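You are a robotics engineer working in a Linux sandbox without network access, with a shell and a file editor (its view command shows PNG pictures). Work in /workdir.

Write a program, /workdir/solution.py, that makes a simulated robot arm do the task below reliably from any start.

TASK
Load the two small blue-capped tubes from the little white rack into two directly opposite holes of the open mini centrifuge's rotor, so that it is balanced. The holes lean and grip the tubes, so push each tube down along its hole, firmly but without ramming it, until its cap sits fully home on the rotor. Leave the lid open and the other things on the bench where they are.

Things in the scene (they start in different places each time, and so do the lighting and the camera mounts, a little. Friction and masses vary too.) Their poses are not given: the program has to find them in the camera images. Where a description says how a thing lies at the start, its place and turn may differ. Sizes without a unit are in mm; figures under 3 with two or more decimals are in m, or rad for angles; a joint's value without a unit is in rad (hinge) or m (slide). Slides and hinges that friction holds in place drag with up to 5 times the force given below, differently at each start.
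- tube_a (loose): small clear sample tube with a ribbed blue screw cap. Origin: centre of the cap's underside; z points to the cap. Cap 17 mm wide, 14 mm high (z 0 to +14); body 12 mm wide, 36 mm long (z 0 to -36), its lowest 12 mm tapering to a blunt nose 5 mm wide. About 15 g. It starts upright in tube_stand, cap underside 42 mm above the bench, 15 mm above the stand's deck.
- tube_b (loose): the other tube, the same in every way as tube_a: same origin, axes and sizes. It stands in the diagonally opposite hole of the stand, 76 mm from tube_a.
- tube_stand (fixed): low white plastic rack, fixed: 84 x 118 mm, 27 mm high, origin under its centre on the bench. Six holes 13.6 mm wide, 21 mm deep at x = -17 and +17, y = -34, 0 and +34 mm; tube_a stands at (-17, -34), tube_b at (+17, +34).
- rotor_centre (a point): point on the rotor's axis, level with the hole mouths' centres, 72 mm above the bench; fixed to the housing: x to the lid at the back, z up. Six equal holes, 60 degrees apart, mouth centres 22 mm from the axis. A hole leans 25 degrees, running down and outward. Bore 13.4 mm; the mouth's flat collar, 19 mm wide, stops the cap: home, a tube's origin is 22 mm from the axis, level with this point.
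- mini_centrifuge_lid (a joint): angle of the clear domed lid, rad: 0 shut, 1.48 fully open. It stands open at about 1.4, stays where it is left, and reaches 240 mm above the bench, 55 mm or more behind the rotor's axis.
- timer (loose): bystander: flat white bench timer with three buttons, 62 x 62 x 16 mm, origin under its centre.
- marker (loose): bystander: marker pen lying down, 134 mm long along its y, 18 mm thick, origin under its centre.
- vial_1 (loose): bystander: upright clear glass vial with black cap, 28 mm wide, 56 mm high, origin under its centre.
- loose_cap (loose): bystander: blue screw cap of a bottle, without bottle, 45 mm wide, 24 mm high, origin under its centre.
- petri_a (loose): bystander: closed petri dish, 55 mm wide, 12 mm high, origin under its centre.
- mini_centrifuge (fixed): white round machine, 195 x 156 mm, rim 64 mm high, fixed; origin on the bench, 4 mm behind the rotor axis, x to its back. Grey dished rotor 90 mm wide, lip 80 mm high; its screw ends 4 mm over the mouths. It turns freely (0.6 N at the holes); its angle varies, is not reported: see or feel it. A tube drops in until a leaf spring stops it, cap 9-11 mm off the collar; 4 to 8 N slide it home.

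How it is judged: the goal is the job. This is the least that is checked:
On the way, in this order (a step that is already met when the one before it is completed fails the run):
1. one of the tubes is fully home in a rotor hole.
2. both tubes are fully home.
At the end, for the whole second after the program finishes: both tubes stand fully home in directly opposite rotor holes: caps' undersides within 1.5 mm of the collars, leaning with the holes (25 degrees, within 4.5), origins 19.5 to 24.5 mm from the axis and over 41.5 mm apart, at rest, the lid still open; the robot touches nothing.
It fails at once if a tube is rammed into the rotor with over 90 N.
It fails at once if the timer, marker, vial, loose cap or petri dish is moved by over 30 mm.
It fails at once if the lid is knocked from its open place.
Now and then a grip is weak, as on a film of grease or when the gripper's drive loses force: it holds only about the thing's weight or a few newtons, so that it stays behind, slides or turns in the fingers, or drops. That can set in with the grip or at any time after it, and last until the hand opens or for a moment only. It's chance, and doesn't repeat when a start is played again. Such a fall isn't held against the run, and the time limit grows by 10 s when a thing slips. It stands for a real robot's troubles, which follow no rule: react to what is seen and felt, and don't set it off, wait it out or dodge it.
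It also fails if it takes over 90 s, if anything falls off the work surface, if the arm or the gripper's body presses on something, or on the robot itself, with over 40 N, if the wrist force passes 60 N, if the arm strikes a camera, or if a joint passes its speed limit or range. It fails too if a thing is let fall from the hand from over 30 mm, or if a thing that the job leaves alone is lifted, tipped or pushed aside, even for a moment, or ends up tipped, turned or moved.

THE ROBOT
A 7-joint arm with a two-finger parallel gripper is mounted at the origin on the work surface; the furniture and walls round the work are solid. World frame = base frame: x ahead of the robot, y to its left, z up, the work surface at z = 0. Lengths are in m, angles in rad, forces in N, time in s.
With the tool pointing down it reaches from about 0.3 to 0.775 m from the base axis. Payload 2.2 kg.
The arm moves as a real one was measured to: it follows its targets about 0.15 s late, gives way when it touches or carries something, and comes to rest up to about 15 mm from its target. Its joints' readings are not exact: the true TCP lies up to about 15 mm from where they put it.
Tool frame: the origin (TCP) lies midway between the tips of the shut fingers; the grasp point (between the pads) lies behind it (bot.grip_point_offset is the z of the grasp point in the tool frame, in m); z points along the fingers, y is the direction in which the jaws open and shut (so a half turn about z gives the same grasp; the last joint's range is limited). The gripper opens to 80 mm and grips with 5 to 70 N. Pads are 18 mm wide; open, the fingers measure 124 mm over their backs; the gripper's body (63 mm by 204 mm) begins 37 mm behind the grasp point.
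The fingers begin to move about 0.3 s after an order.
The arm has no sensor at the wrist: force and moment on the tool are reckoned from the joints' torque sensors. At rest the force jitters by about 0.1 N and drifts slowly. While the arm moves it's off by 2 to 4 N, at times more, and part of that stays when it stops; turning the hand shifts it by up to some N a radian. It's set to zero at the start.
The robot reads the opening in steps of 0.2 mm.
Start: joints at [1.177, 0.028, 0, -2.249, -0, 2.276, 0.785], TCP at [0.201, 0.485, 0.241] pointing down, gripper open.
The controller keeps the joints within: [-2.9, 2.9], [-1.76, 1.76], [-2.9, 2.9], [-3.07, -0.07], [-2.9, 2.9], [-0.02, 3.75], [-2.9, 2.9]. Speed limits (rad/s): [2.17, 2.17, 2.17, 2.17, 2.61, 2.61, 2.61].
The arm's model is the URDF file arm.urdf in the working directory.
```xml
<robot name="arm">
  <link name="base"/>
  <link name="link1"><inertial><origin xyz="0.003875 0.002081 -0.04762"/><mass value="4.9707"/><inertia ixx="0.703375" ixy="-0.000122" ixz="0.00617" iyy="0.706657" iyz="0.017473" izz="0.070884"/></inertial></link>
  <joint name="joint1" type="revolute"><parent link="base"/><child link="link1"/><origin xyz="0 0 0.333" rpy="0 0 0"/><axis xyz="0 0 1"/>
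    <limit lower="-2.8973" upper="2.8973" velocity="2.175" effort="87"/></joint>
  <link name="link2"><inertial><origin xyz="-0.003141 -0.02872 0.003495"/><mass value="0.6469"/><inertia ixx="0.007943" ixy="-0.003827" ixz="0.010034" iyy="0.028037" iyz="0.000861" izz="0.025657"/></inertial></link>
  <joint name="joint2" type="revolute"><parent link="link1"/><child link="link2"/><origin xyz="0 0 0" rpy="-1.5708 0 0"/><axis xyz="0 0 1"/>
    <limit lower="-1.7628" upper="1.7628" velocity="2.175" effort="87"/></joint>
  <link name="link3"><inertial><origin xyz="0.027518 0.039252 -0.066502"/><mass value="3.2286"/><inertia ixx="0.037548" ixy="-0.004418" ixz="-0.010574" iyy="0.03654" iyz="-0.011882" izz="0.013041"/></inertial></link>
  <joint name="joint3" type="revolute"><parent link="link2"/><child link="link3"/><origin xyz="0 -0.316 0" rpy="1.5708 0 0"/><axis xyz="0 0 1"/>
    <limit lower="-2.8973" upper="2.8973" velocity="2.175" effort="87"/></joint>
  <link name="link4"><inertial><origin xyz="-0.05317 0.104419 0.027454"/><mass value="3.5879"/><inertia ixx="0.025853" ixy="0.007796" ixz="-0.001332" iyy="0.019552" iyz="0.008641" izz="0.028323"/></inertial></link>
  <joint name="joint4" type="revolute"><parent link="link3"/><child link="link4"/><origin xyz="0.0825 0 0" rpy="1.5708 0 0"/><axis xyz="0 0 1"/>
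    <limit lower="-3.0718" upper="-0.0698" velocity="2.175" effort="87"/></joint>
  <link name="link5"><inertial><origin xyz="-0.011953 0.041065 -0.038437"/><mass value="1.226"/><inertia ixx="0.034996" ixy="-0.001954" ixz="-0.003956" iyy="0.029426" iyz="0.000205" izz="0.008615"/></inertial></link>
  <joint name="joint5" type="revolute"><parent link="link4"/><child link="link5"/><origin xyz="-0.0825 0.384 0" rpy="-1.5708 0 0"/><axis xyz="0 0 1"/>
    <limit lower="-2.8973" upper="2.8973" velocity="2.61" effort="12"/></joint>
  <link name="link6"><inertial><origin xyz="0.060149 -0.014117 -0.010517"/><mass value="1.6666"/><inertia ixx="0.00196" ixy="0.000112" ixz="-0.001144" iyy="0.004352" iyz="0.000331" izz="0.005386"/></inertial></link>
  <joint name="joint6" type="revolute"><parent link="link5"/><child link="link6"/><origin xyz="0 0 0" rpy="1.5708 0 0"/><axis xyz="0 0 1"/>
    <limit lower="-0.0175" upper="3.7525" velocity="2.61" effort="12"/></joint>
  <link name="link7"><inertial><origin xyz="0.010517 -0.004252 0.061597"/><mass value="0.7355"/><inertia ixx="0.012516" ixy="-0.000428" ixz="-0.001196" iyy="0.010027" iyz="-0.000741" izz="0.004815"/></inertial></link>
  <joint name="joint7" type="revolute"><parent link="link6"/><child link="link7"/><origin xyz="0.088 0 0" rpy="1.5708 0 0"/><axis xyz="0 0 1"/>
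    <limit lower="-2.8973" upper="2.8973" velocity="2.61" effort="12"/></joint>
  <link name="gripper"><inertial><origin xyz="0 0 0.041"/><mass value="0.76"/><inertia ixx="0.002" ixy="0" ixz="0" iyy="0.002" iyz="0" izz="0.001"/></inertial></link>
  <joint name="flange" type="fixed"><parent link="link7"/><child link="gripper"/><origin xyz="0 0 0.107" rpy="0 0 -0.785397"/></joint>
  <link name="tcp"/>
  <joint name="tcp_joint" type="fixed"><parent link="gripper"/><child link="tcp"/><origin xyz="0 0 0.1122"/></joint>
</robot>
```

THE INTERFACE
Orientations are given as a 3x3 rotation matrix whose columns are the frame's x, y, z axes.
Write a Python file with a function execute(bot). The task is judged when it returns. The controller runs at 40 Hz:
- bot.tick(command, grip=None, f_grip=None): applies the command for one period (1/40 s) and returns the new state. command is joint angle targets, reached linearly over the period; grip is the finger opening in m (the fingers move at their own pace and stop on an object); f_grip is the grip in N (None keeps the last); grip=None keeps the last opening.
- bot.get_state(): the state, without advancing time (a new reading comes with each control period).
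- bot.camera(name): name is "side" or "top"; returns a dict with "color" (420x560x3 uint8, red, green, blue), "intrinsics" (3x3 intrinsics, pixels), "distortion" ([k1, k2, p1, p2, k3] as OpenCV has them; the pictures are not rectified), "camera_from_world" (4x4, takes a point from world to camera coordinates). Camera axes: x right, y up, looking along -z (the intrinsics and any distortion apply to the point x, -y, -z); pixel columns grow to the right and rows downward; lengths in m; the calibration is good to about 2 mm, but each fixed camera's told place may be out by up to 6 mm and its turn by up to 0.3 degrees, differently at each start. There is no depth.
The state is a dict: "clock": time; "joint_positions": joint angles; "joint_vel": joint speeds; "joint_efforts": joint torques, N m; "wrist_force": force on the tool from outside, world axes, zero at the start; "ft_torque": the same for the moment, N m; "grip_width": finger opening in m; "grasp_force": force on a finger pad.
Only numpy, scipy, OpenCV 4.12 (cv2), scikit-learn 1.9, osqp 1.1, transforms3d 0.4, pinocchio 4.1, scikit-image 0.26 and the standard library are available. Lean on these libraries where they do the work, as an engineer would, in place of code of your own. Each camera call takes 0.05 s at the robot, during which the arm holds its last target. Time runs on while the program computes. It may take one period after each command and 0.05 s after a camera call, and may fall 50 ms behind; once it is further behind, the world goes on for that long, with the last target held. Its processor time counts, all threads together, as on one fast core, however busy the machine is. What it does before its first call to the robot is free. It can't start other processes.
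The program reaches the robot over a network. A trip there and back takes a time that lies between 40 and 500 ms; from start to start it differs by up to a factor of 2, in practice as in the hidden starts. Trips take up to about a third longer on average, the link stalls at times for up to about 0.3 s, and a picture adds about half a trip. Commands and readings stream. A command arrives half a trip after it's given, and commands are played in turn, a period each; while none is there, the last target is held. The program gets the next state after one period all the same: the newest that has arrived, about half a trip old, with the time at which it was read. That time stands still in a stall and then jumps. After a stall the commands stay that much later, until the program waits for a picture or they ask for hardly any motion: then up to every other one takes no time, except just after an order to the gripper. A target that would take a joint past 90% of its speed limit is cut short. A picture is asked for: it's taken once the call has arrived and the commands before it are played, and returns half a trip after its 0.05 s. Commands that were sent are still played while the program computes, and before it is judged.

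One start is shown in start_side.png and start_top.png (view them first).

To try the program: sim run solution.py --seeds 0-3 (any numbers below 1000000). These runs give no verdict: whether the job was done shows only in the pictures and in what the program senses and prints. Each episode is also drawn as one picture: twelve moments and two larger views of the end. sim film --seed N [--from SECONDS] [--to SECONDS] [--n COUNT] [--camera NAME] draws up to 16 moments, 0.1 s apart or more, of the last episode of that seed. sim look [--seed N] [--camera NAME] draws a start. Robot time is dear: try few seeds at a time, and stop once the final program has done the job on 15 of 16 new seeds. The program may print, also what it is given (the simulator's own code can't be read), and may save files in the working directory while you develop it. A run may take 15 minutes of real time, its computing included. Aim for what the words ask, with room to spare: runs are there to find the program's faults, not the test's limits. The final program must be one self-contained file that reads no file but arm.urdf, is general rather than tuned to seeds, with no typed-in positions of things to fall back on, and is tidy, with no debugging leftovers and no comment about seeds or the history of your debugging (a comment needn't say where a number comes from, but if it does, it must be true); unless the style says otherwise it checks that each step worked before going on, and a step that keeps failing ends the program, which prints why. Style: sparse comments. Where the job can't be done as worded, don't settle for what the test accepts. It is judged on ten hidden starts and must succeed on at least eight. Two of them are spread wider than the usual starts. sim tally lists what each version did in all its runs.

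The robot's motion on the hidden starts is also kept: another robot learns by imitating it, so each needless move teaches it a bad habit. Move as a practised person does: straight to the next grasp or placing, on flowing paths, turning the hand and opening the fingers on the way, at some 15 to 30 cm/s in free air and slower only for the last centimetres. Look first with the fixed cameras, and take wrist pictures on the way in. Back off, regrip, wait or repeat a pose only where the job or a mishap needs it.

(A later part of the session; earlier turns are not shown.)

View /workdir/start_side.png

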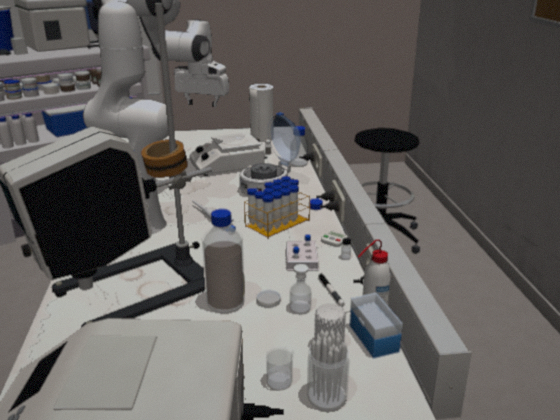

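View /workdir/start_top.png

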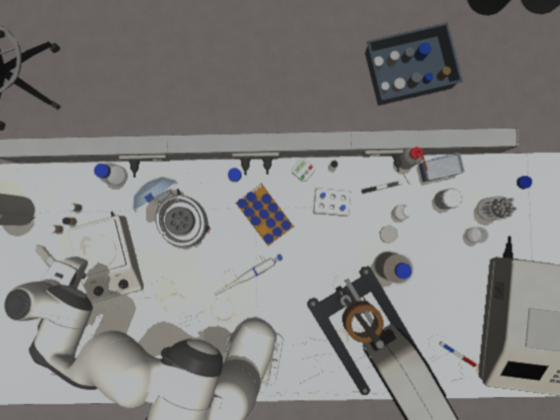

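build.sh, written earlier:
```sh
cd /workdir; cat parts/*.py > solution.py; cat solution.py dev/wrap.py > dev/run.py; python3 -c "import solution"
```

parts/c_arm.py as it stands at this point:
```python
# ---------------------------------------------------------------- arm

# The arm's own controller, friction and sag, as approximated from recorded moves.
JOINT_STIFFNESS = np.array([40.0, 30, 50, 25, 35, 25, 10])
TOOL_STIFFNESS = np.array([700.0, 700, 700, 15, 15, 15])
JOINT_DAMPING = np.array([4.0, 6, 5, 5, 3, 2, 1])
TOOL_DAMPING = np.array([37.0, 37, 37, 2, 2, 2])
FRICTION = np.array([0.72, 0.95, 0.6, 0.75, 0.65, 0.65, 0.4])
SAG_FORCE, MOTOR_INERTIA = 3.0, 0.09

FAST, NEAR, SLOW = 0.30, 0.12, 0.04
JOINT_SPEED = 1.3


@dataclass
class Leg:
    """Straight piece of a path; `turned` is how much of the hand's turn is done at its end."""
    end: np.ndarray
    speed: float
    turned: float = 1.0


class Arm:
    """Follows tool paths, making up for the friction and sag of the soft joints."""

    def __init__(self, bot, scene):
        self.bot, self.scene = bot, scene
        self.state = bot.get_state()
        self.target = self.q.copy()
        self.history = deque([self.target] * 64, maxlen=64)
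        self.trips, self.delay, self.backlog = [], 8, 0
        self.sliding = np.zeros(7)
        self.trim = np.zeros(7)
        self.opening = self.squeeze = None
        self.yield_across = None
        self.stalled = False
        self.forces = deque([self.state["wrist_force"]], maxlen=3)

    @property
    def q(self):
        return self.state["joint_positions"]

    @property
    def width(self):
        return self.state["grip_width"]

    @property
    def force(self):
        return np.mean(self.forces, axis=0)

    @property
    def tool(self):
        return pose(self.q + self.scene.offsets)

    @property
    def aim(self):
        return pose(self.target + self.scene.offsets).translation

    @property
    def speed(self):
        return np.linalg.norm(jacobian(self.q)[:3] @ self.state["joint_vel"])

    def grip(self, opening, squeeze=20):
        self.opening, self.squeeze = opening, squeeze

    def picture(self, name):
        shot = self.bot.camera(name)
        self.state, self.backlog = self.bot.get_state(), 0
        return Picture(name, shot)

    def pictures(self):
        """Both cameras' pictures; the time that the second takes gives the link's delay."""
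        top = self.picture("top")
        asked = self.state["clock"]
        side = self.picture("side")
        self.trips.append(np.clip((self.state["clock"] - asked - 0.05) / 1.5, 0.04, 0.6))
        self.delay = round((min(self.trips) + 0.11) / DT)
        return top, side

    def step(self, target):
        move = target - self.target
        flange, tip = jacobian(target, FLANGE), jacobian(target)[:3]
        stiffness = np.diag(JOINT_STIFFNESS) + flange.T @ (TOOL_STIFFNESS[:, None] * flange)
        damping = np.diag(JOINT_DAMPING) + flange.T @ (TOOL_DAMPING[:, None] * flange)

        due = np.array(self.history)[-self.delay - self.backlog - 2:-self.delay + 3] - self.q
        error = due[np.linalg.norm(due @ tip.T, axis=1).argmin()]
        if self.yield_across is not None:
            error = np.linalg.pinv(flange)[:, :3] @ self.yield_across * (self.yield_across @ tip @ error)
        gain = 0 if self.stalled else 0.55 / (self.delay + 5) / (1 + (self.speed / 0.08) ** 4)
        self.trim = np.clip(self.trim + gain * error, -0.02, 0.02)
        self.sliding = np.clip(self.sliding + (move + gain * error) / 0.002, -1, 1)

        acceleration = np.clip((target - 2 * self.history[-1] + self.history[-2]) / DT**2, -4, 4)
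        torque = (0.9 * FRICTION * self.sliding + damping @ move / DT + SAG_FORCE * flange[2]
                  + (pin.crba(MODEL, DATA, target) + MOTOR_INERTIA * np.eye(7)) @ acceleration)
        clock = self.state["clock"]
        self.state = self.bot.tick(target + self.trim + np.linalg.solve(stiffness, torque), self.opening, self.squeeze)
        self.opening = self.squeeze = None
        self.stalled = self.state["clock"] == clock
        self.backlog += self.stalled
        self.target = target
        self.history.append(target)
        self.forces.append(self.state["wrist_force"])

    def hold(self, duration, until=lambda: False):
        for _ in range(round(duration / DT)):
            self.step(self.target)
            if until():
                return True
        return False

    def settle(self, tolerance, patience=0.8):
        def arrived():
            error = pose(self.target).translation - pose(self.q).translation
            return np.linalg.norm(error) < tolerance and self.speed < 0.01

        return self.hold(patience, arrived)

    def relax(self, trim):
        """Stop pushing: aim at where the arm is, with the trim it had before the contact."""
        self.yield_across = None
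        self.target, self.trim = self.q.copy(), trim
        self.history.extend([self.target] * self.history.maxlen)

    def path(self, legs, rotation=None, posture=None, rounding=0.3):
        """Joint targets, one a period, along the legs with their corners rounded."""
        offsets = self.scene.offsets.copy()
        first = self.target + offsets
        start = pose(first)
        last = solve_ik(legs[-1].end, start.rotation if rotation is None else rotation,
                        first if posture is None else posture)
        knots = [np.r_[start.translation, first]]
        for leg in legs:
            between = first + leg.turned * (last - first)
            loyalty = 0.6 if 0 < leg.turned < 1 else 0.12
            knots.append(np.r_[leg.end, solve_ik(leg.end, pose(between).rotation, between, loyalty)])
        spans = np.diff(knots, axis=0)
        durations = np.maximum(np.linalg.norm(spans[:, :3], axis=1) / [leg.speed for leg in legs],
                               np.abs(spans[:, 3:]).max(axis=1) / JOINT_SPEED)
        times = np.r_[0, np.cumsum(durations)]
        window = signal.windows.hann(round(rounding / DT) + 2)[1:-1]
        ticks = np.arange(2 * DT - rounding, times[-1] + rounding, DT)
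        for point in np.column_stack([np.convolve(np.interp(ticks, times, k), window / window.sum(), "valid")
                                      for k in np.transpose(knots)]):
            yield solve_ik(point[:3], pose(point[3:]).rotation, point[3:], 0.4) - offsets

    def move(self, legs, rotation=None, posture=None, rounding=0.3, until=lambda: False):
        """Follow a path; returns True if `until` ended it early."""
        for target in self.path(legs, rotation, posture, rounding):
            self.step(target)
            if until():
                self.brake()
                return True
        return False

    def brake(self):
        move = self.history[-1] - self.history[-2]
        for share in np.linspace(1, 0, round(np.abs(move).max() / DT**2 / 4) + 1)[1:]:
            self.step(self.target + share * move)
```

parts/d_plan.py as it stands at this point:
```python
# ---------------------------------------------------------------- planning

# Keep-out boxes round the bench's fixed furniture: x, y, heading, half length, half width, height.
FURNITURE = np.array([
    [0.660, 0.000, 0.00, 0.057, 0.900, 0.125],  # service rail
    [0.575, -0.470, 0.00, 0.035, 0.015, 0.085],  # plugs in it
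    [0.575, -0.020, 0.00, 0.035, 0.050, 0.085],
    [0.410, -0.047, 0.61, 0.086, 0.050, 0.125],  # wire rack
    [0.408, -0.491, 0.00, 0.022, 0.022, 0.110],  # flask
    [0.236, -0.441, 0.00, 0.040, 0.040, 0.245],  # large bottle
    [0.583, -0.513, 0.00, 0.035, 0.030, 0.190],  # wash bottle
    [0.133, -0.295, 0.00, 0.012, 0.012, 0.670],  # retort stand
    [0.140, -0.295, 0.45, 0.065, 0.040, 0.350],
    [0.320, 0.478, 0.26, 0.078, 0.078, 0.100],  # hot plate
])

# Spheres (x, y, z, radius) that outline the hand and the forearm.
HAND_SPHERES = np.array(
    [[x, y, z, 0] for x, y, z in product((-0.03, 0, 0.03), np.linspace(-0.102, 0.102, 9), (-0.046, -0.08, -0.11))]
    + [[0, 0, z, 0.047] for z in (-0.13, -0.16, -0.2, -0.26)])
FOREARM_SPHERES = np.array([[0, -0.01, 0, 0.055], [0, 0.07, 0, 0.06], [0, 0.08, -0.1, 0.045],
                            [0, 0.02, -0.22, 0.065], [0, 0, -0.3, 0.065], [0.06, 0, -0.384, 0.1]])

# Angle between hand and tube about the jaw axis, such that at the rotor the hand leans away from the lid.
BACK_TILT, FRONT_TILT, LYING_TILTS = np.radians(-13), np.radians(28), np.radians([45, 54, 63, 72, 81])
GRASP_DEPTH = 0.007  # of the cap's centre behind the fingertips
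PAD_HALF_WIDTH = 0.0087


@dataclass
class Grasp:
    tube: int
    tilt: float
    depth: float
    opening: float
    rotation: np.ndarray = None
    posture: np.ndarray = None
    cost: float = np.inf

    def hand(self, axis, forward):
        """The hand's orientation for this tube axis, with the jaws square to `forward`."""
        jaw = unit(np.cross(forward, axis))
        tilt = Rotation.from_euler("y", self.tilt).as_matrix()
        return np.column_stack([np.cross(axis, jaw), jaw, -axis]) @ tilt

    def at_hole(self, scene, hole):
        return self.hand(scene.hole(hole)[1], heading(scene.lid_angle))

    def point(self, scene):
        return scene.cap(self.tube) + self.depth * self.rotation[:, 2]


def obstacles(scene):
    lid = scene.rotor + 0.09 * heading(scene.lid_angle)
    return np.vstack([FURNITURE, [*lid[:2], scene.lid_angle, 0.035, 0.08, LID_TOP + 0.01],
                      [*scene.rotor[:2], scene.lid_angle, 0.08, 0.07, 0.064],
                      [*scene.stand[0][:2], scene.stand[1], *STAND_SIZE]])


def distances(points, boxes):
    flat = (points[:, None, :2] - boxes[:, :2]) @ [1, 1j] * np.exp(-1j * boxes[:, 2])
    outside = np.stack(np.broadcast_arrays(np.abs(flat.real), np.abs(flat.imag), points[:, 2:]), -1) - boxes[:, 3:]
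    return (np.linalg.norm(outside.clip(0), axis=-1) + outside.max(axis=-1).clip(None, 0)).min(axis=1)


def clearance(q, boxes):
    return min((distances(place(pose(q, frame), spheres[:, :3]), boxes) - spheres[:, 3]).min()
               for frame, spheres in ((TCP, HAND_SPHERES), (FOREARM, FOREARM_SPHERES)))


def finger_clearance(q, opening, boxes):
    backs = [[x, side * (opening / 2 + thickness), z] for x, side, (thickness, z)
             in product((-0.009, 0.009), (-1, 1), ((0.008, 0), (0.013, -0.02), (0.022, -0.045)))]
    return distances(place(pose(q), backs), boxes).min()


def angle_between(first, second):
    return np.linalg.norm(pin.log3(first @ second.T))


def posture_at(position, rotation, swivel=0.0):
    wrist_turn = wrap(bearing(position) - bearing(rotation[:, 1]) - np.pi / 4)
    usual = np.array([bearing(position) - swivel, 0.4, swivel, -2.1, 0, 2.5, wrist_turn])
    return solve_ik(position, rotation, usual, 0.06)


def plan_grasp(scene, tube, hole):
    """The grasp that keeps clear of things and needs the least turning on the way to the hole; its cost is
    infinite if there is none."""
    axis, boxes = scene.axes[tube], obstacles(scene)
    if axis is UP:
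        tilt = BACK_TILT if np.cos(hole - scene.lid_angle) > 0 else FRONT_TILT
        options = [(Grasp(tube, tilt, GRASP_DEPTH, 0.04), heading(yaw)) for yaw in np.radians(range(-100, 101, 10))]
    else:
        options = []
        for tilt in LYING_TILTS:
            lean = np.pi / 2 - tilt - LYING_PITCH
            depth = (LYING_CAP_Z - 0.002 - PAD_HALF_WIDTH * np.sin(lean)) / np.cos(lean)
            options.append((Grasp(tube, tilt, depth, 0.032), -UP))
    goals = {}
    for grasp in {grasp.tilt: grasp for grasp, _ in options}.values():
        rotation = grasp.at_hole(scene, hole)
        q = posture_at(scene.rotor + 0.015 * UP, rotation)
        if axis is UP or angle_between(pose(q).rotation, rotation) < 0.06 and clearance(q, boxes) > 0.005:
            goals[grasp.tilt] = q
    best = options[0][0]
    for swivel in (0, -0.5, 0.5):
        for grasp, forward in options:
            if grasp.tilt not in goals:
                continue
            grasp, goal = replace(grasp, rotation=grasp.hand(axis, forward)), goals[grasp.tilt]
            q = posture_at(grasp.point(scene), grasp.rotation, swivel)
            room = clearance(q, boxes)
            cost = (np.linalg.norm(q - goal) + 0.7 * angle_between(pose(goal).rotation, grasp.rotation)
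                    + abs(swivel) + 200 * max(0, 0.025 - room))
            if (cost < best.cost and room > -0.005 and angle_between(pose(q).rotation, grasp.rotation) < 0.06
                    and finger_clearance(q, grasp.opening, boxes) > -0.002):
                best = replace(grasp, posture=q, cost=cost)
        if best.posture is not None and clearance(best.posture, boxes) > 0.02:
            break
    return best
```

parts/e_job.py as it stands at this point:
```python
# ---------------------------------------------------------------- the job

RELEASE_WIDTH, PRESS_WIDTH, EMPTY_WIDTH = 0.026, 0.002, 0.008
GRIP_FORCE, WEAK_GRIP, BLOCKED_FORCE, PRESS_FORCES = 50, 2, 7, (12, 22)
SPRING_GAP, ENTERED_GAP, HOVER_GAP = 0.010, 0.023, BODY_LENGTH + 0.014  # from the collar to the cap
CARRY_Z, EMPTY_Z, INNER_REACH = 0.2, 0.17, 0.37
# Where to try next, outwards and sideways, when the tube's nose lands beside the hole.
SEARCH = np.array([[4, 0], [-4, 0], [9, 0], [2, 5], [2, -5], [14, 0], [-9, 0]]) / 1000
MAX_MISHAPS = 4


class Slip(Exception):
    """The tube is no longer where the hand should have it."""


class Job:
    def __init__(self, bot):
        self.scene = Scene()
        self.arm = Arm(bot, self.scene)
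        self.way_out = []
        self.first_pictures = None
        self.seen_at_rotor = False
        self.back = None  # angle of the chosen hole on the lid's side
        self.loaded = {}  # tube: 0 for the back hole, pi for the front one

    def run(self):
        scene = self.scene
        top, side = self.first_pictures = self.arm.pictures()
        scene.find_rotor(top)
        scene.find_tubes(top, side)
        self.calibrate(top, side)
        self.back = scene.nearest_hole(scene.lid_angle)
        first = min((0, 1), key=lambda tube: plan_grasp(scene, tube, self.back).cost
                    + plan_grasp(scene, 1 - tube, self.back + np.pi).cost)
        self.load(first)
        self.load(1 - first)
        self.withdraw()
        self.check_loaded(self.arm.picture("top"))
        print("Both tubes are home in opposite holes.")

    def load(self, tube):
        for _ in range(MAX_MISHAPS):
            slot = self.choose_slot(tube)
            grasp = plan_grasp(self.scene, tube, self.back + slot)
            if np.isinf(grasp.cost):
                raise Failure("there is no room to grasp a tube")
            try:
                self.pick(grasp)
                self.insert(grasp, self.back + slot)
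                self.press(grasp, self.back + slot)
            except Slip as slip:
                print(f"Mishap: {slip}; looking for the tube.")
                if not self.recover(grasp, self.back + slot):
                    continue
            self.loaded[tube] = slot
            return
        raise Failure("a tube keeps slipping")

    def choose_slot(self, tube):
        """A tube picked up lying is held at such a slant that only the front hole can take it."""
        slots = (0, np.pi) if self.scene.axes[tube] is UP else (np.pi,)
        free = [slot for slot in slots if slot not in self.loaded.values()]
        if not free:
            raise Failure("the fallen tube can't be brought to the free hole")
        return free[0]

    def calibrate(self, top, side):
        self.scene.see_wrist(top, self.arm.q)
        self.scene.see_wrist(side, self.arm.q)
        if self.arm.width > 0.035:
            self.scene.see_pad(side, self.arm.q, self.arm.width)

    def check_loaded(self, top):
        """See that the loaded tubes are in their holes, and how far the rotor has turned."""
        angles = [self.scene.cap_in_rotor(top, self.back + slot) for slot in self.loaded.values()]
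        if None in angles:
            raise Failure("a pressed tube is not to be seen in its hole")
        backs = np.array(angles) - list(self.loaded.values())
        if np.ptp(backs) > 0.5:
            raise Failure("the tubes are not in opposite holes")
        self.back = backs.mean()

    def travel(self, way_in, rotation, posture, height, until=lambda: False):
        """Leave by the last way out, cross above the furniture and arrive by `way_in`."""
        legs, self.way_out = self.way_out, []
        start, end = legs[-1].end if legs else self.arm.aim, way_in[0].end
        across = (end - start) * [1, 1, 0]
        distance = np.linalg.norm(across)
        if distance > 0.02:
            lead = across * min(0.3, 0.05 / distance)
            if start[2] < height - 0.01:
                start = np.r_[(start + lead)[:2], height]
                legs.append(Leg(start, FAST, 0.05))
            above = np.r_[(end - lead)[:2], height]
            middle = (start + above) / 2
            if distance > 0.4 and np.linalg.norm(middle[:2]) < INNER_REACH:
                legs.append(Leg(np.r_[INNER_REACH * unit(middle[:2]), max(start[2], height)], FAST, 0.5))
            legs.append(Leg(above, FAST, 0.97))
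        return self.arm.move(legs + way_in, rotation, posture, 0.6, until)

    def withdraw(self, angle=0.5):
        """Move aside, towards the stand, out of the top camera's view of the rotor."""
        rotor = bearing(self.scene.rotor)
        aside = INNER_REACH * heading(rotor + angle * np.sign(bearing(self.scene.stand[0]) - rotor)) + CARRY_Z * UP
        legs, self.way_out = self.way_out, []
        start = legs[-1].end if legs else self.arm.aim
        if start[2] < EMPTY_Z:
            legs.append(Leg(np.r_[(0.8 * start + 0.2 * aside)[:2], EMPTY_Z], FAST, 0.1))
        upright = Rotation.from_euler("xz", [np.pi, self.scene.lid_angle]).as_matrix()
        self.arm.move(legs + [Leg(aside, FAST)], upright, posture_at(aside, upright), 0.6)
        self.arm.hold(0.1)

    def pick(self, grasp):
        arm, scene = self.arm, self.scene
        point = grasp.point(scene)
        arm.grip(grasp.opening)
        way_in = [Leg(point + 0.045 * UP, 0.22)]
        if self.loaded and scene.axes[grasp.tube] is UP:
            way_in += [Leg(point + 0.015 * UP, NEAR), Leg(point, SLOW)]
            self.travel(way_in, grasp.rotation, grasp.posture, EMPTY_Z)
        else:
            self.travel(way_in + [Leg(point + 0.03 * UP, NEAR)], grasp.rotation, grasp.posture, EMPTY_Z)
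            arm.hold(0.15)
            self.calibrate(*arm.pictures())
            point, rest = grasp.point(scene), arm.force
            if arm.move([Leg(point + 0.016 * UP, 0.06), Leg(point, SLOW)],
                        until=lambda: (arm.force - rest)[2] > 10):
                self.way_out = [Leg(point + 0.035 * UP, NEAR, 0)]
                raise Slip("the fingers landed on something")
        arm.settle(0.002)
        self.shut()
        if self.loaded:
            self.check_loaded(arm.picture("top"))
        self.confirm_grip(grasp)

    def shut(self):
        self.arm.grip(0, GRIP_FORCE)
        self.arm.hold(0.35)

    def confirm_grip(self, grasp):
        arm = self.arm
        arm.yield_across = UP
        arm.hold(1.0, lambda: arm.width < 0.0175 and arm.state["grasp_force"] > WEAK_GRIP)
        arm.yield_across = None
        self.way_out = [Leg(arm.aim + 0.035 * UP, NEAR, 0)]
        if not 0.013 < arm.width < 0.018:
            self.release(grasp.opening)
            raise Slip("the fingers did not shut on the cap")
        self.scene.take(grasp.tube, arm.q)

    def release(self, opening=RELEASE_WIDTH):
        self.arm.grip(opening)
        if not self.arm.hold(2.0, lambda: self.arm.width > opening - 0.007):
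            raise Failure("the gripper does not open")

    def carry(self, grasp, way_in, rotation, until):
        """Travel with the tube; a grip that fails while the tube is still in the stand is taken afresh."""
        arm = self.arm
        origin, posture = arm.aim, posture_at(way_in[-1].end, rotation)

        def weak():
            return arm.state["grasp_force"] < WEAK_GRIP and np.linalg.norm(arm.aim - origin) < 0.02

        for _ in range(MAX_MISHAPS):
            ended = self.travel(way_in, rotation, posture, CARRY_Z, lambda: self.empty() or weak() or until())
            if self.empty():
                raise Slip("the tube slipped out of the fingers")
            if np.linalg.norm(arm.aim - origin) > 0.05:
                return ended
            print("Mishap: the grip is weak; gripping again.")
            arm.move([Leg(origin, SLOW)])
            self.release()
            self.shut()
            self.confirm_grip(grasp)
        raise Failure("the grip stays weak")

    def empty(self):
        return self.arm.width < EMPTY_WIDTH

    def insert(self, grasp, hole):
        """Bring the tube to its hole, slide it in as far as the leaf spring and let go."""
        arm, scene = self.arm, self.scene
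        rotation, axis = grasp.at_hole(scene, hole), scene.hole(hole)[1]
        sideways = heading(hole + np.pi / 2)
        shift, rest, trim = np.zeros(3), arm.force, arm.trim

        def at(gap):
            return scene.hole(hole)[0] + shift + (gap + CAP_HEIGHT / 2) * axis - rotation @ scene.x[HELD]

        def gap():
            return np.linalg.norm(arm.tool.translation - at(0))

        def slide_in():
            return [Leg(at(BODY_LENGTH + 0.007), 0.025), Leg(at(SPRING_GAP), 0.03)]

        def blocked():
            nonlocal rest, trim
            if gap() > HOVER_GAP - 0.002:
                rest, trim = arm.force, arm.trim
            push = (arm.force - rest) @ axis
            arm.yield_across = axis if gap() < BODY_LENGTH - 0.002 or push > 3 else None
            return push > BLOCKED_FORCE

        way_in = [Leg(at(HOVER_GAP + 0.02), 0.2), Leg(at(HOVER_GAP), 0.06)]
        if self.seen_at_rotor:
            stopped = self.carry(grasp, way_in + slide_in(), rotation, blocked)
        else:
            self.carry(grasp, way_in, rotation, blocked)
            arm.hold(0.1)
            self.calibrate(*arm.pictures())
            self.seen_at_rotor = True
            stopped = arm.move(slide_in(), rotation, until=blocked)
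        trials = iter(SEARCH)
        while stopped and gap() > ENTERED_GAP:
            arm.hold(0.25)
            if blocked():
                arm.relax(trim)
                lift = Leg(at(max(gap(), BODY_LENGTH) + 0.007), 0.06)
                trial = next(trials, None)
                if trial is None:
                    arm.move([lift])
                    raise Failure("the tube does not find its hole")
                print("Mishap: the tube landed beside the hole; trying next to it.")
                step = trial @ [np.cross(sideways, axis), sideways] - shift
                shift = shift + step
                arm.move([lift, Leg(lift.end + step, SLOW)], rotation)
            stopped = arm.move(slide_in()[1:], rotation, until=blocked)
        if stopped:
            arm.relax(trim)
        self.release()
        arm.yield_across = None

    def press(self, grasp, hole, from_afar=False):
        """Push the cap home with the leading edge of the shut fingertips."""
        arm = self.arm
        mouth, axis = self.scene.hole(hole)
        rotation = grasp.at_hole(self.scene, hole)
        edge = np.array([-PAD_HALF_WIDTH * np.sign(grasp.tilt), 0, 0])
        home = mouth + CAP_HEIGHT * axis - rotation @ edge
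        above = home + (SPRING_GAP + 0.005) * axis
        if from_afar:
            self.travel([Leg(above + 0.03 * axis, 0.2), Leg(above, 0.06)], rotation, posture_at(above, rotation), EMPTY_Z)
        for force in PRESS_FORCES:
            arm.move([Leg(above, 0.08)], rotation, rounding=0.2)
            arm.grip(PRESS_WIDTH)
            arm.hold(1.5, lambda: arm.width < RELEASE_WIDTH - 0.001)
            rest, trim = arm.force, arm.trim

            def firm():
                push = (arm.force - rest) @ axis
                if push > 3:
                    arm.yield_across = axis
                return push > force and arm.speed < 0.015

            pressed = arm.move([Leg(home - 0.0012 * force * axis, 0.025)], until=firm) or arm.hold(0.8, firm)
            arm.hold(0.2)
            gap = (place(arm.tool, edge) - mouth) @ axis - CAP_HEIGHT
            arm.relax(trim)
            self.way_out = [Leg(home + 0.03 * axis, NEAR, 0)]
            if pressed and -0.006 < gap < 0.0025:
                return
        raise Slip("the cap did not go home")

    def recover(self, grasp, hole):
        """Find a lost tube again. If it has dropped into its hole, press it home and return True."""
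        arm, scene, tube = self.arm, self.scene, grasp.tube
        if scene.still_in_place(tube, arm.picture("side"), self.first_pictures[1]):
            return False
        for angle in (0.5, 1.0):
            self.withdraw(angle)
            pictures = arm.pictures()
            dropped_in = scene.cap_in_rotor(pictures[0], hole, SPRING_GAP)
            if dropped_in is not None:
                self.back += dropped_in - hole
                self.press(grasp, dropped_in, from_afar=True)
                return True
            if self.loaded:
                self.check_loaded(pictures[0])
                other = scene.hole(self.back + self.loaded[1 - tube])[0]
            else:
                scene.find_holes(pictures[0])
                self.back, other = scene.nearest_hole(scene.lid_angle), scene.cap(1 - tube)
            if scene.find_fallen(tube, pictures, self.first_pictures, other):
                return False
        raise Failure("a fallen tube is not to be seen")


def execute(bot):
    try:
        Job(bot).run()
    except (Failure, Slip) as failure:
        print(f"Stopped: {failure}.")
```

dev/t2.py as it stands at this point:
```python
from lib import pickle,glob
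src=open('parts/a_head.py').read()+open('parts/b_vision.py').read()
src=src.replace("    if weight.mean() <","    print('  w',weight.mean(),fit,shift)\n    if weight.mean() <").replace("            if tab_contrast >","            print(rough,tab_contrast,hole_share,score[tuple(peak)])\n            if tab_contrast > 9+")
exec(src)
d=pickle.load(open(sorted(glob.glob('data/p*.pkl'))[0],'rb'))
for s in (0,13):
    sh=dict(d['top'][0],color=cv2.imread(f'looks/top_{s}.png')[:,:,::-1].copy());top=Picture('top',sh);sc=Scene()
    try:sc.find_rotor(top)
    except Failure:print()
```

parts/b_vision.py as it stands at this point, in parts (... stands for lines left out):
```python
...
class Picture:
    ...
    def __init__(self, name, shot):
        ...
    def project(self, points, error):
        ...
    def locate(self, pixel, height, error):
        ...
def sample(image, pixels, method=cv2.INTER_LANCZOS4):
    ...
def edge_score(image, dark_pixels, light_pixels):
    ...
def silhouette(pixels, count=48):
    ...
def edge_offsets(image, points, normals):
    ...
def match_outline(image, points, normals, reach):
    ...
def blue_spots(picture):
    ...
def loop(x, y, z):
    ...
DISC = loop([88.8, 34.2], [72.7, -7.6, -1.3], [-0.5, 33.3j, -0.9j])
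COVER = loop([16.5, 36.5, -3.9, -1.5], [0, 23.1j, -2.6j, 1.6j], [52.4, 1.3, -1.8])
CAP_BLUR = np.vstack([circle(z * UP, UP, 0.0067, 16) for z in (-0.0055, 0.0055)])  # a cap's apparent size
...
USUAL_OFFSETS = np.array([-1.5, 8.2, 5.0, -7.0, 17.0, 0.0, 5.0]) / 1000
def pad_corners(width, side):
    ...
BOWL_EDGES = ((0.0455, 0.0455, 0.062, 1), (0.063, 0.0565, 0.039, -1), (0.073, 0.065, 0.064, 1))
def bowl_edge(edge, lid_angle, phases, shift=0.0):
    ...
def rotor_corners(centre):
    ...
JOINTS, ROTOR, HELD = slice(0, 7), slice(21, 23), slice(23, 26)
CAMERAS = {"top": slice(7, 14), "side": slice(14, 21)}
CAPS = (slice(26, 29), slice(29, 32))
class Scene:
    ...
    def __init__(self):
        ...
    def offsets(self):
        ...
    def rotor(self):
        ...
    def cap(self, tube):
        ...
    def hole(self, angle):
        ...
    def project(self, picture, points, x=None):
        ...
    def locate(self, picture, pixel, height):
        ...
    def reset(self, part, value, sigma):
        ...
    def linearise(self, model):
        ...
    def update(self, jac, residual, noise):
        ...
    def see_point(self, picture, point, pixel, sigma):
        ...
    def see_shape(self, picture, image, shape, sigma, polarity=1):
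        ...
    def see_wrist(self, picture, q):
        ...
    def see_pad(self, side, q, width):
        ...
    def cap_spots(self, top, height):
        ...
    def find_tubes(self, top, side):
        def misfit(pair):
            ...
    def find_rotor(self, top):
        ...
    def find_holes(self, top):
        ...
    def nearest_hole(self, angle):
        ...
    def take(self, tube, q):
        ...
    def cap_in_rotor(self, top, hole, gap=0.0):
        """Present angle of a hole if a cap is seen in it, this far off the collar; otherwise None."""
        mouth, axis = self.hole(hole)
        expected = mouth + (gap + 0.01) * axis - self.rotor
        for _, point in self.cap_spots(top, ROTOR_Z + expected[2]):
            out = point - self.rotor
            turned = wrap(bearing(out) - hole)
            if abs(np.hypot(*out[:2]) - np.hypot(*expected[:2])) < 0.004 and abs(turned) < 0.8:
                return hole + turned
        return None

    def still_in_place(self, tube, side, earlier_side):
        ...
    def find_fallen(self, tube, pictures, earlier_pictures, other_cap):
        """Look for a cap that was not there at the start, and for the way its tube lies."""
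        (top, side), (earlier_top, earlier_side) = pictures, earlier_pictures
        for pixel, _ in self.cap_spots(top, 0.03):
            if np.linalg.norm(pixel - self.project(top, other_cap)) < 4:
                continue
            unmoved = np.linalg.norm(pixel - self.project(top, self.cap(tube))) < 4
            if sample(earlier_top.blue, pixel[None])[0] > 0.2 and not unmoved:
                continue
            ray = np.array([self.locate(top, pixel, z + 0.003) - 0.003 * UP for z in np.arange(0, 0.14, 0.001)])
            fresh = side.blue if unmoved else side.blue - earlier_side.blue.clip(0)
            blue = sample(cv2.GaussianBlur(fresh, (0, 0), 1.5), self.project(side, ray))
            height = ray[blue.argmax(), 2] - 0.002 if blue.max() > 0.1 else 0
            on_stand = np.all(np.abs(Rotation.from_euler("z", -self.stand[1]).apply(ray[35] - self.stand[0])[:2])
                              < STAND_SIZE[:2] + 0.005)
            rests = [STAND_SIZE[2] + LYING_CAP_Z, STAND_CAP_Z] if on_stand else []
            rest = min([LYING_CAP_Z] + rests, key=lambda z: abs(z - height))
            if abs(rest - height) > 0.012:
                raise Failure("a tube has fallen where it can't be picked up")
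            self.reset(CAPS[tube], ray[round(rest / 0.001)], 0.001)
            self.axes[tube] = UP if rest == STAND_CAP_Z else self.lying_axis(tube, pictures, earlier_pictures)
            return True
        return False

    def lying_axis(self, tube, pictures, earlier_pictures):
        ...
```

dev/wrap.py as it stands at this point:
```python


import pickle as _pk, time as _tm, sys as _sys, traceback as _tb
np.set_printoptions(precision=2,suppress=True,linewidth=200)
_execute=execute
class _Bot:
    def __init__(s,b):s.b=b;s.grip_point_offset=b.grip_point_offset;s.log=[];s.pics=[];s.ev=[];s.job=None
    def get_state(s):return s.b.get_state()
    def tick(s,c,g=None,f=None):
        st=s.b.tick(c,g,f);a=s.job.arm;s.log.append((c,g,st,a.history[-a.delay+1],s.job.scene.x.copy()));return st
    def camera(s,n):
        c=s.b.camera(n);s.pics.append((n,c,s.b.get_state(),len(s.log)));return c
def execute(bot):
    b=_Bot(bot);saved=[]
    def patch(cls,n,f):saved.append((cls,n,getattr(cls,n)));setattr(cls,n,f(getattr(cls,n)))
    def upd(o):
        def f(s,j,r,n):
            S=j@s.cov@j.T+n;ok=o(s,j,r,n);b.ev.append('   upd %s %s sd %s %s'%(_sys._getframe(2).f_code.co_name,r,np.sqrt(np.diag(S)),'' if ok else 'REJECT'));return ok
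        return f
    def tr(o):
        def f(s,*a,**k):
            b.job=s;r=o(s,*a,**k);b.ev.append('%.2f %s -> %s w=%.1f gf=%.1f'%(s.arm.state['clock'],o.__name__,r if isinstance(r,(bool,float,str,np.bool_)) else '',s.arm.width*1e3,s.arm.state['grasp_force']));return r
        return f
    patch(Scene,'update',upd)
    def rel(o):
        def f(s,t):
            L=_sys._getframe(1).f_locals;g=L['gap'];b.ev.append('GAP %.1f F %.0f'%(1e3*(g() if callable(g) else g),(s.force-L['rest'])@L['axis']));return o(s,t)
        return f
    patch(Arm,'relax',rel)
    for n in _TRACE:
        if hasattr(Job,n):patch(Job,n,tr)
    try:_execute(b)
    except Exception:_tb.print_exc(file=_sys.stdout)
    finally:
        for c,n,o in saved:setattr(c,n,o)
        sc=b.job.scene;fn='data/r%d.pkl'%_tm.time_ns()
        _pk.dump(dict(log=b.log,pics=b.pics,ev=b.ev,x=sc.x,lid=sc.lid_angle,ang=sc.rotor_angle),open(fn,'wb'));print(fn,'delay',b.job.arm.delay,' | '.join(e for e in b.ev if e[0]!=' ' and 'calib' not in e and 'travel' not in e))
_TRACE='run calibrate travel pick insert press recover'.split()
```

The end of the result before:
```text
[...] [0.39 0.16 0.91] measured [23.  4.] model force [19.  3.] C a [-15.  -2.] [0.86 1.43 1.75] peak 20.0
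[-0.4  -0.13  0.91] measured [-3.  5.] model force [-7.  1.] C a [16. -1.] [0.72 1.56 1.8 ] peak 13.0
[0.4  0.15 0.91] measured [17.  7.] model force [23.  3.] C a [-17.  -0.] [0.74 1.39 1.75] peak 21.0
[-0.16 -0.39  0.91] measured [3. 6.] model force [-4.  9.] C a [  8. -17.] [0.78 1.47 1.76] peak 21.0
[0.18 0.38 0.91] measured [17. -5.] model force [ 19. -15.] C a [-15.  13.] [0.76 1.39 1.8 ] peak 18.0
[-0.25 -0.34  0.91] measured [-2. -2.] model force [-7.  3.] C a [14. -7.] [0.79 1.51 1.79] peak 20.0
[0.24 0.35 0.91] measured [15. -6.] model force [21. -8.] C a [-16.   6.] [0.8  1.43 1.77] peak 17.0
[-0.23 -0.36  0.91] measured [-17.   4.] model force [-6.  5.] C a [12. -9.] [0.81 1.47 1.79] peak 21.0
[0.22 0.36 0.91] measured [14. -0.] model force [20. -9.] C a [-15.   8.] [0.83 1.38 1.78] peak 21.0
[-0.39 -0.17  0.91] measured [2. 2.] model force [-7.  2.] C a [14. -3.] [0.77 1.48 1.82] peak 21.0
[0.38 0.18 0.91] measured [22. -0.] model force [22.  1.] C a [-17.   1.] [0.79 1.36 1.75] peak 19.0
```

```bash
cd /workdir; python3 - <<'E'
s=open('parts/c_arm.py').read()
s=s.replace('''        stiffness = np.diag(JOINT_STIFFNESS) + flange.T @ (TOOL_STIFFNESS[:, None] * flange)
''','').replace("np.linalg.solve(stiffness, torque), self.opening, self.squeeze)","np.linalg.solve(stiffness(target), torque), self.opening, self.squeeze)")
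s=s.replace("        clock = self.state[\"clock\"]\n        self.state = self.bot.tick(target + self.trim + np.linalg.solve(stiffness(target), torque),","        command = target + self.trim + np.linalg.solve(stiffness(target), torque)\n        clock = self.state[\"clock\"]\n        self.state = self.bot.tick(command,")
s=s.replace("@dataclass\nclass Leg",'''def stiffness(q):
    flange = jacobian(q, FLANGE)
    return np.diag(JOINT_STIFFNESS) + flange.T @ (TOOL_STIFFNESS[:, None] * flange)


@dataclass
class Leg''').replace("    def grip(",'''    def push_direction(self, axis):
        """The way to move the target so that the blocked fingertips push along this axis."""
        tip = jacobian(self.q)[:3]
        return unit(tip @ np.linalg.solve(stiffness(self.q), axis @ tip))

    def grip(''').replace("        self.yield_across = None\n        self.stalled","        self.yield_across = None  # in contact, errors are corrected along this axis only\n        self.stalled")
open('parts/c_arm.py','w').write(s)

s=open('parts/e_job.py').read()
s=s.replace("GRIP_FORCE, WEAK_GRIP, BLOCKED_FORCE, PRESS_FORCES = 50, 2, 7, (12, 22)","GRIP_FORCE, WEAK_GRIP = 50, 2\nTOUCH_FORCE, BLOCKED_FORCE, PRESS_FORCE, MAX_PRESS_FORCE = 3, 7, 13, 25\nFINGERTIP_GIVE = 0.002").replace("push > 3","push > TOUCH_FORCE")
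a=s.index("    def press(");b=s.index("    def recover(")
s=s[:a]+'''    def press(self, grasp, hole):
        """Push the cap home with the leading edge of the shut fingertips."""
        arm = self.arm
        mouth, axis = self.scene.hole(hole)
        rotation = grasp.at_hole(self.scene, hole)
        edge = -np.sign(grasp.tilt) * PAD_HALF_WIDTH * rotation[:, 0]
        home = mouth + (CAP_HEIGHT - FINGERTIP_GIVE) * axis - edge
        if np.linalg.norm(arm.aim - home) > 0.05:
            self.travel([Leg(home + 0.04 * axis, 0.2)], rotation, posture_at(home, rotation), EMPTY_Z)
        back, midway = arm.push_direction(axis), home + SPRING_GAP / 2 * axis

        def gap():
            return (place(arm.tool, rotation.T @ edge) - edge - home) @ axis

        def firm():
            push = (arm.force - rest) @ axis
            if push > TOUCH_FORCE:
                arm.yield_across = back
            return push > MAX_PRESS_FORCE or push > PRESS_FORCE and gap() < 0.001 and arm.speed < 0.015

        for _ in range(2):
            arm.move([Leg(midway + 0.0125 * back, 0.07)], rotation, rounding=0.25)
            arm.grip(PRESS_WIDTH)
            arm.hold(1.5, lambda: arm.width < RELEASE_WIDTH - 0.001)
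            rest, trim = arm.force, arm.trim
            if not arm.move([Leg(midway - 0.022 * back, 0.025)], until=firm):
                arm.hold(0.8, firm)
            arm.hold(0.2)
            seated = (arm.force - rest) @ axis > 0.8 * PRESS_FORCE and -0.005 < gap() < 0.003
            arm.relax(trim)
            self.way_out = [Leg(home + 0.03 * axis, NEAR, 0)]
            if seated:
                return
        raise Slip("the cap did not go home")

'''+s[b:]
s=s.replace(", from_afar=True","")
s=s.replace("            return push > BLOCKED_FORCE\n","            return push > BLOCKED_FORCE or self.empty()\n")
s=s.replace('''            arm.hold(0.25)
            if blocked():
                arm.relax(trim)
                lift = Leg(at(max(gap(), BODY_LENGTH) + 0.007), 0.06)
''','''            arm.hold(0.25)
            if blocked():
                arm.relax(trim)
                lift = Leg(at(max(gap(), BODY_LENGTH) + 0.007), 0.06)
                if self.empty():
                    raise Slip("the tube slipped out at the hole")
''')
s=s.replace('''        if scene.still_in_place(tube, arm.picture("side"), self.first_pictures[1]):
''','''        arm.yield_across = None
        if scene.still_in_place(tube, arm.picture("side"), self.first_pictures[1]):
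            self.release(grasp.opening)
''')
s=s.replace('''            lead = across * min(0.3, 0.05 / distance)
            if start[2] < height - 0.01:
                start = np.r_[(start + lead)[:2], height]
''','''            room = np.clip(distances(np.array([start, end]), FURNITURE) - 0.04, 0, 0.05)
            climb, descent = np.outer(np.minimum(0.3, room / distance), across)
            if start[2] < height - 0.01:
                start = np.r_[(start + climb)[:2], height]
''').replace("(end - lead)","(end - descent)")
open('parts/e_job.py','w').write(s)

s=open('parts/d_plan.py').read()
s=s.replace('''            if (cost < best.cost and room > -0.005 and angle_between(pose(q).rotation, grasp.rotation) < 0.06
                    and finger_clearance(q, grasp.opening, boxes) > -0.002):
''','''            if cost >= best.cost or angle_between(pose(q).rotation, grasp.rotation) > 0.06:
                continue
            raised = solve_ik(grasp.point(scene) + 0.12 * UP, grasp.rotation, q, 0.6)
            if min(room, clearance(raised, boxes)) > -0.005 and finger_clearance(q, grasp.opening, boxes) > -0.002:
''')
open('parts/d_plan.py','w').write(s)

s=open('parts/b_vision.py').read()
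a=s.index("            unmoved = ");b=s.index("            self.reset(CAPS[tube], ray")
s=s[:a]+'''            moved = np.linalg.norm(pixel - self.project(top, self.cap(tube) + 0.004 * UP))
            if moved < 1:
                return True
            if moved > 4 and sample(earlier_top.blue, pixel[None])[0] > 0.2:
                continue
            ray = np.array([self.locate(top, pixel, z + 0.003) - 0.003 * UP for z in np.arange(0, 0.14, 0.001)])
            fresh = side.blue - (moved > 4) * earlier_side.blue.clip(0)
            blue = sample(cv2.GaussianBlur(fresh, (0, 0), 1.5), self.project(side, ray))
            from_stand = Rotation.from_euler("z", -self.stand[1]).apply(self.locate(top, pixel, 0.04) - self.stand[0])
            on_stand = np.all(np.abs(from_stand[:2]) < STAND_SIZE[:2] + 0.003)
            rests = [STAND_SIZE[2] + LYING_CAP_Z, STAND_CAP_Z] if on_stand else [LYING_CAP_Z]
            height = ray[blue.argmax(), 2] - 0.002 if blue.max() > 0.1 else rests[0]
            rest = min(rests, key=lambda z: abs(z - height))
            if abs(rest - height) > 0.012:
                raise Failure("a tube has fallen where it can't be picked up")
'''+s[b:]
s=s.replace("np.hypot(*expected[:2])) < 0.004","np.hypot(*expected[:2])) < 0.005")
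open('parts/b_vision.py','w').write(s)

s=open('dev/wrap.py').read()
s=s.replace("        st=s.b.tick(c,g,f);a=s.job.arm;","        g=_fault(s,g);st=_fake(s,s.b.tick(c,g,f));a=s.job.arm;")
s+='''
_FAULT=''
def _fault(s,g):
    j=s.job;a=j.arm;sc=j.scene;d=s.__dict__;n=len(j.loaded);w=s.b.get_state()['grip_width'];held=.013<w<.017 and a.state['grasp_force']>40
    for k,f in enumerate(_FAULT.split()):
        if k!=n or d.get(k)=='done':continue
        z=a.aim[2];r=np.linalg.norm(a.aim-sc.rotor)
        if f=='stay':
            if held and k not in d:d[k]='on';s.fake=True;return .021
            if k in d and z>.052:d[k]='done';s.fake=False;return 0
        if f=='miss' and held and z>.15:d[k]='done';sc.x[HELD][0]+=.007
        if f[:4]=='drop' or f=='hole':
            if k not in d and held and (r<.05 if f=='hole' else z>float(f[4:])):d[k]=0;s.fake=True;return .021
            if k in d:
                d[k]+=1
                if d[k]>10:d[k]='done';s.fake=False;return 0
    return g
def _fake(s,st):
    return dict(st,grip_width=.0146,grasp_force=50.) if getattr(s,'fake',0) else st
'''
open('dev/wrap.py','w').write(s)
E
sh dev/build.sh; OMP_NUM_THREADS=1 python3 dev/geo.py | grep -A8 refused
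sed "s/^_FAULT=''/_FAULT='stay miss'/" dev/run.py > dev/fault.py; sim run dev/fault.py --seeds 11
sed "s/^_FAULT=''/_FAULT='drop.0435 none'/" dev/run.py > dev/fault.py; sim run dev/fault.py --seeds 9-10
```

```text
refused 0
[[-0.008  3.     3.3    0.03   0.83   2.274  0.07  19.95  28.    21.073]
 [ 0.006  5.     9.48   0.035  0.88   2.297  0.12  20.521 28.    22.149]
 [ 0.011 10.    17.3    0.037  1.303  3.407  0.289 21.562 28.    25.156]
 [ 0.014 10.    18.905  0.038  1.383  4.542  0.289 22.828 28.    29.895]
 [ 0.015 10.    19.3    0.039  1.431 20.806  0.289 23.075 28.    33.042]]
25 [-0.008  8.    15.6    0.038  1.189 19.983  0.075 21.175 28.    26.868]
71 [ 0.004  4.     5.3    0.038  0.961  5.189  0.115 22.5   28.    24.984]
59 [ 0.004  8.     3.3    0.037  1.318  3.875  0.236 22.725 28.    33.042]
--
refused 74
[[-0.01   0.     5.2   -0.003  1.301  3.819  0.078 22.5   45.    26.575]
 [-0.005  1.5   10.25   0.016  1.349  3.895  0.104 22.588 45.    27.141]
 [ 0.007  8.    16.1    0.037  1.405  4.591  0.204 23.738 54.    31.102]
 [ 0.018 12.    22.2    0.038  1.518 10.493  0.288 25.413 81.    35.839]
 [ 0.019 12.    22.6    0.038  1.675 24.473  0.289 25.9   81.    37.597]]
51 [-0.01   8.    14.1    0.038  1.517  4.314  0.12  25.9   63.    36.991]
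3 [-0.005  3.    15.3    0.037  1.445  4.117  0.15  23.75  81.    31.557]
102 [-0.005  5.    17.1    0.037  1.386  6.182  0.106 24.55  63.    32.395]
seed 11: ran (43.83 s, 0.17 s of it while the program computed)
  peaks (forces smoothed over 0.04 s; joint_speed as a share of its limit): {'wrist_N': 22.56, 'joint_speed': 0.52}
  printed:
    Mishap: the grip is weak; gripping again.
    Mishap: the tube slipped out of the fingers; looking for the tube.
    Mishap: the tube landed beside the hole; trying next to it.
    Mishap: the tube landed beside the hole; trying next to it.
    Mishap: the tube landed beside the hole; trying next to it.
    Mishap: the tube landed beside the hole; trying next to it.
    Both tubes are home in opposite holes.
    data/r1799221231862775492.pkl delay 7 6.05 pick ->  w=14.8 gf=50.0 | 10.60 recover -> False w=0.5 gf=0.0 | 14.35 pick ->  w=16.0 gf=18.0 | GAP 34.6 F 9 | GAP 35.0 F 10 | GAP 35.3 F 11 | GAP 35.2 F 10 | 25.90 insert ->  w=20.0 gf=0.0 | GAP 0.7 F 18 | 28.38 press ->  w=2.1 gf=9.1 | 32.48 pick ->  w=14.8 gf=50.0 | 37.62 insert ->  w=20.0 gf=0.0 | GAP -0.7 F 16 | 40.33 press ->  w=2.1 gf=8.1 | 42.49 run ->  w=2.1 gf=0.0
seed 11 drawn, picture: /workdir/pics/film_12_11.png
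1 run
seed 9: ran (45.8 s, 0.23 s of it while the program computed)
  peaks (forces smoothed over 0.04 s; joint_speed as a share of its limit): {'wrist_N': 24.71, 'joint_speed': 0.52}
  printed:
    Mishap: the tube slipped out of the fingers; looking for the tube.
    Mishap: the tube landed beside the hole; trying next to it.
    Mishap: the tube landed beside the hole; trying next to it.
    Mishap: the tube landed beside the hole; trying next to it.
    Both tubes are home in opposite holes.
    data/r1799221404753557797.pkl delay 7 6.83 pick ->  w=14.8 gf=50.1 | 10.43 recover -> False w=0.5 gf=0.0 | 15.03 pick ->  w=16.9 gf=3.3 | GAP 27.5 F 9 | GAP 34.1 F 11 | GAP 35.2 F 11 | 26.94 insert ->  w=19.3 gf=0.0 | GAP -0.8 F 21 | 29.62 press ->  w=2.1 gf=10.9 | 34.08 pick ->  w=14.6 gf=50.0 | 39.60 insert ->  w=19.3 gf=0.0 | GAP -1.5 F 16 | 42.38 press ->  w=2.1 gf=8.3 | 44.47 run ->  w=2.1 gf=0.0
seed 10: ran (43.52 s, 0.2 s of it while the program computed)
  peaks (forces smoothed over 0.04 s; joint_speed as a share of its limit): {'wrist_N': 29.06, 'joint_speed': 0.46}
  printed:
    Mishap: the tube slipped out of the fingers; looking for the tube.
    Mishap: the tube landed beside the hole; trying next to it.
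    Mishap: the tube landed beside the hole; trying next to it.
    Mishap: the tube landed beside the hole; trying next to it.
    Mishap: the tube landed beside the hole; trying next to it.
    Both tubes are home in opposite holes.
    data/r1799221394358989216.pkl delay 7 6.12 pick ->  w=14.8 gf=50.1 | 8.90 recover -> False w=0.5 gf=0.0 | 12.67 pick ->  w=16.9 gf=3.8 | GAP 35.5 F 10 | GAP 35.1 F 9 | GAP 28.8 F 9 | GAP 25.4 F 10 | 25.46 insert ->  w=19.5 gf=0.0 | GAP 0.6 F 27 | 28.06 press ->  w=2.1 gf=13.5 | 32.19 pick ->  w=16.0 gf=2.9 | 37.47 insert ->  w=20.7 gf=0.0 | GAP 0.1 F 17 | 40.19 press ->  w=2.1 gf=7.3 | 42.18 run ->  w=2.1 gf=0.0
seed 9 drawn, picture: /workdir/pics/film_14_9.png
seed 10 drawn, picture: /workdir/pics/film_14_10.png
2 run
```

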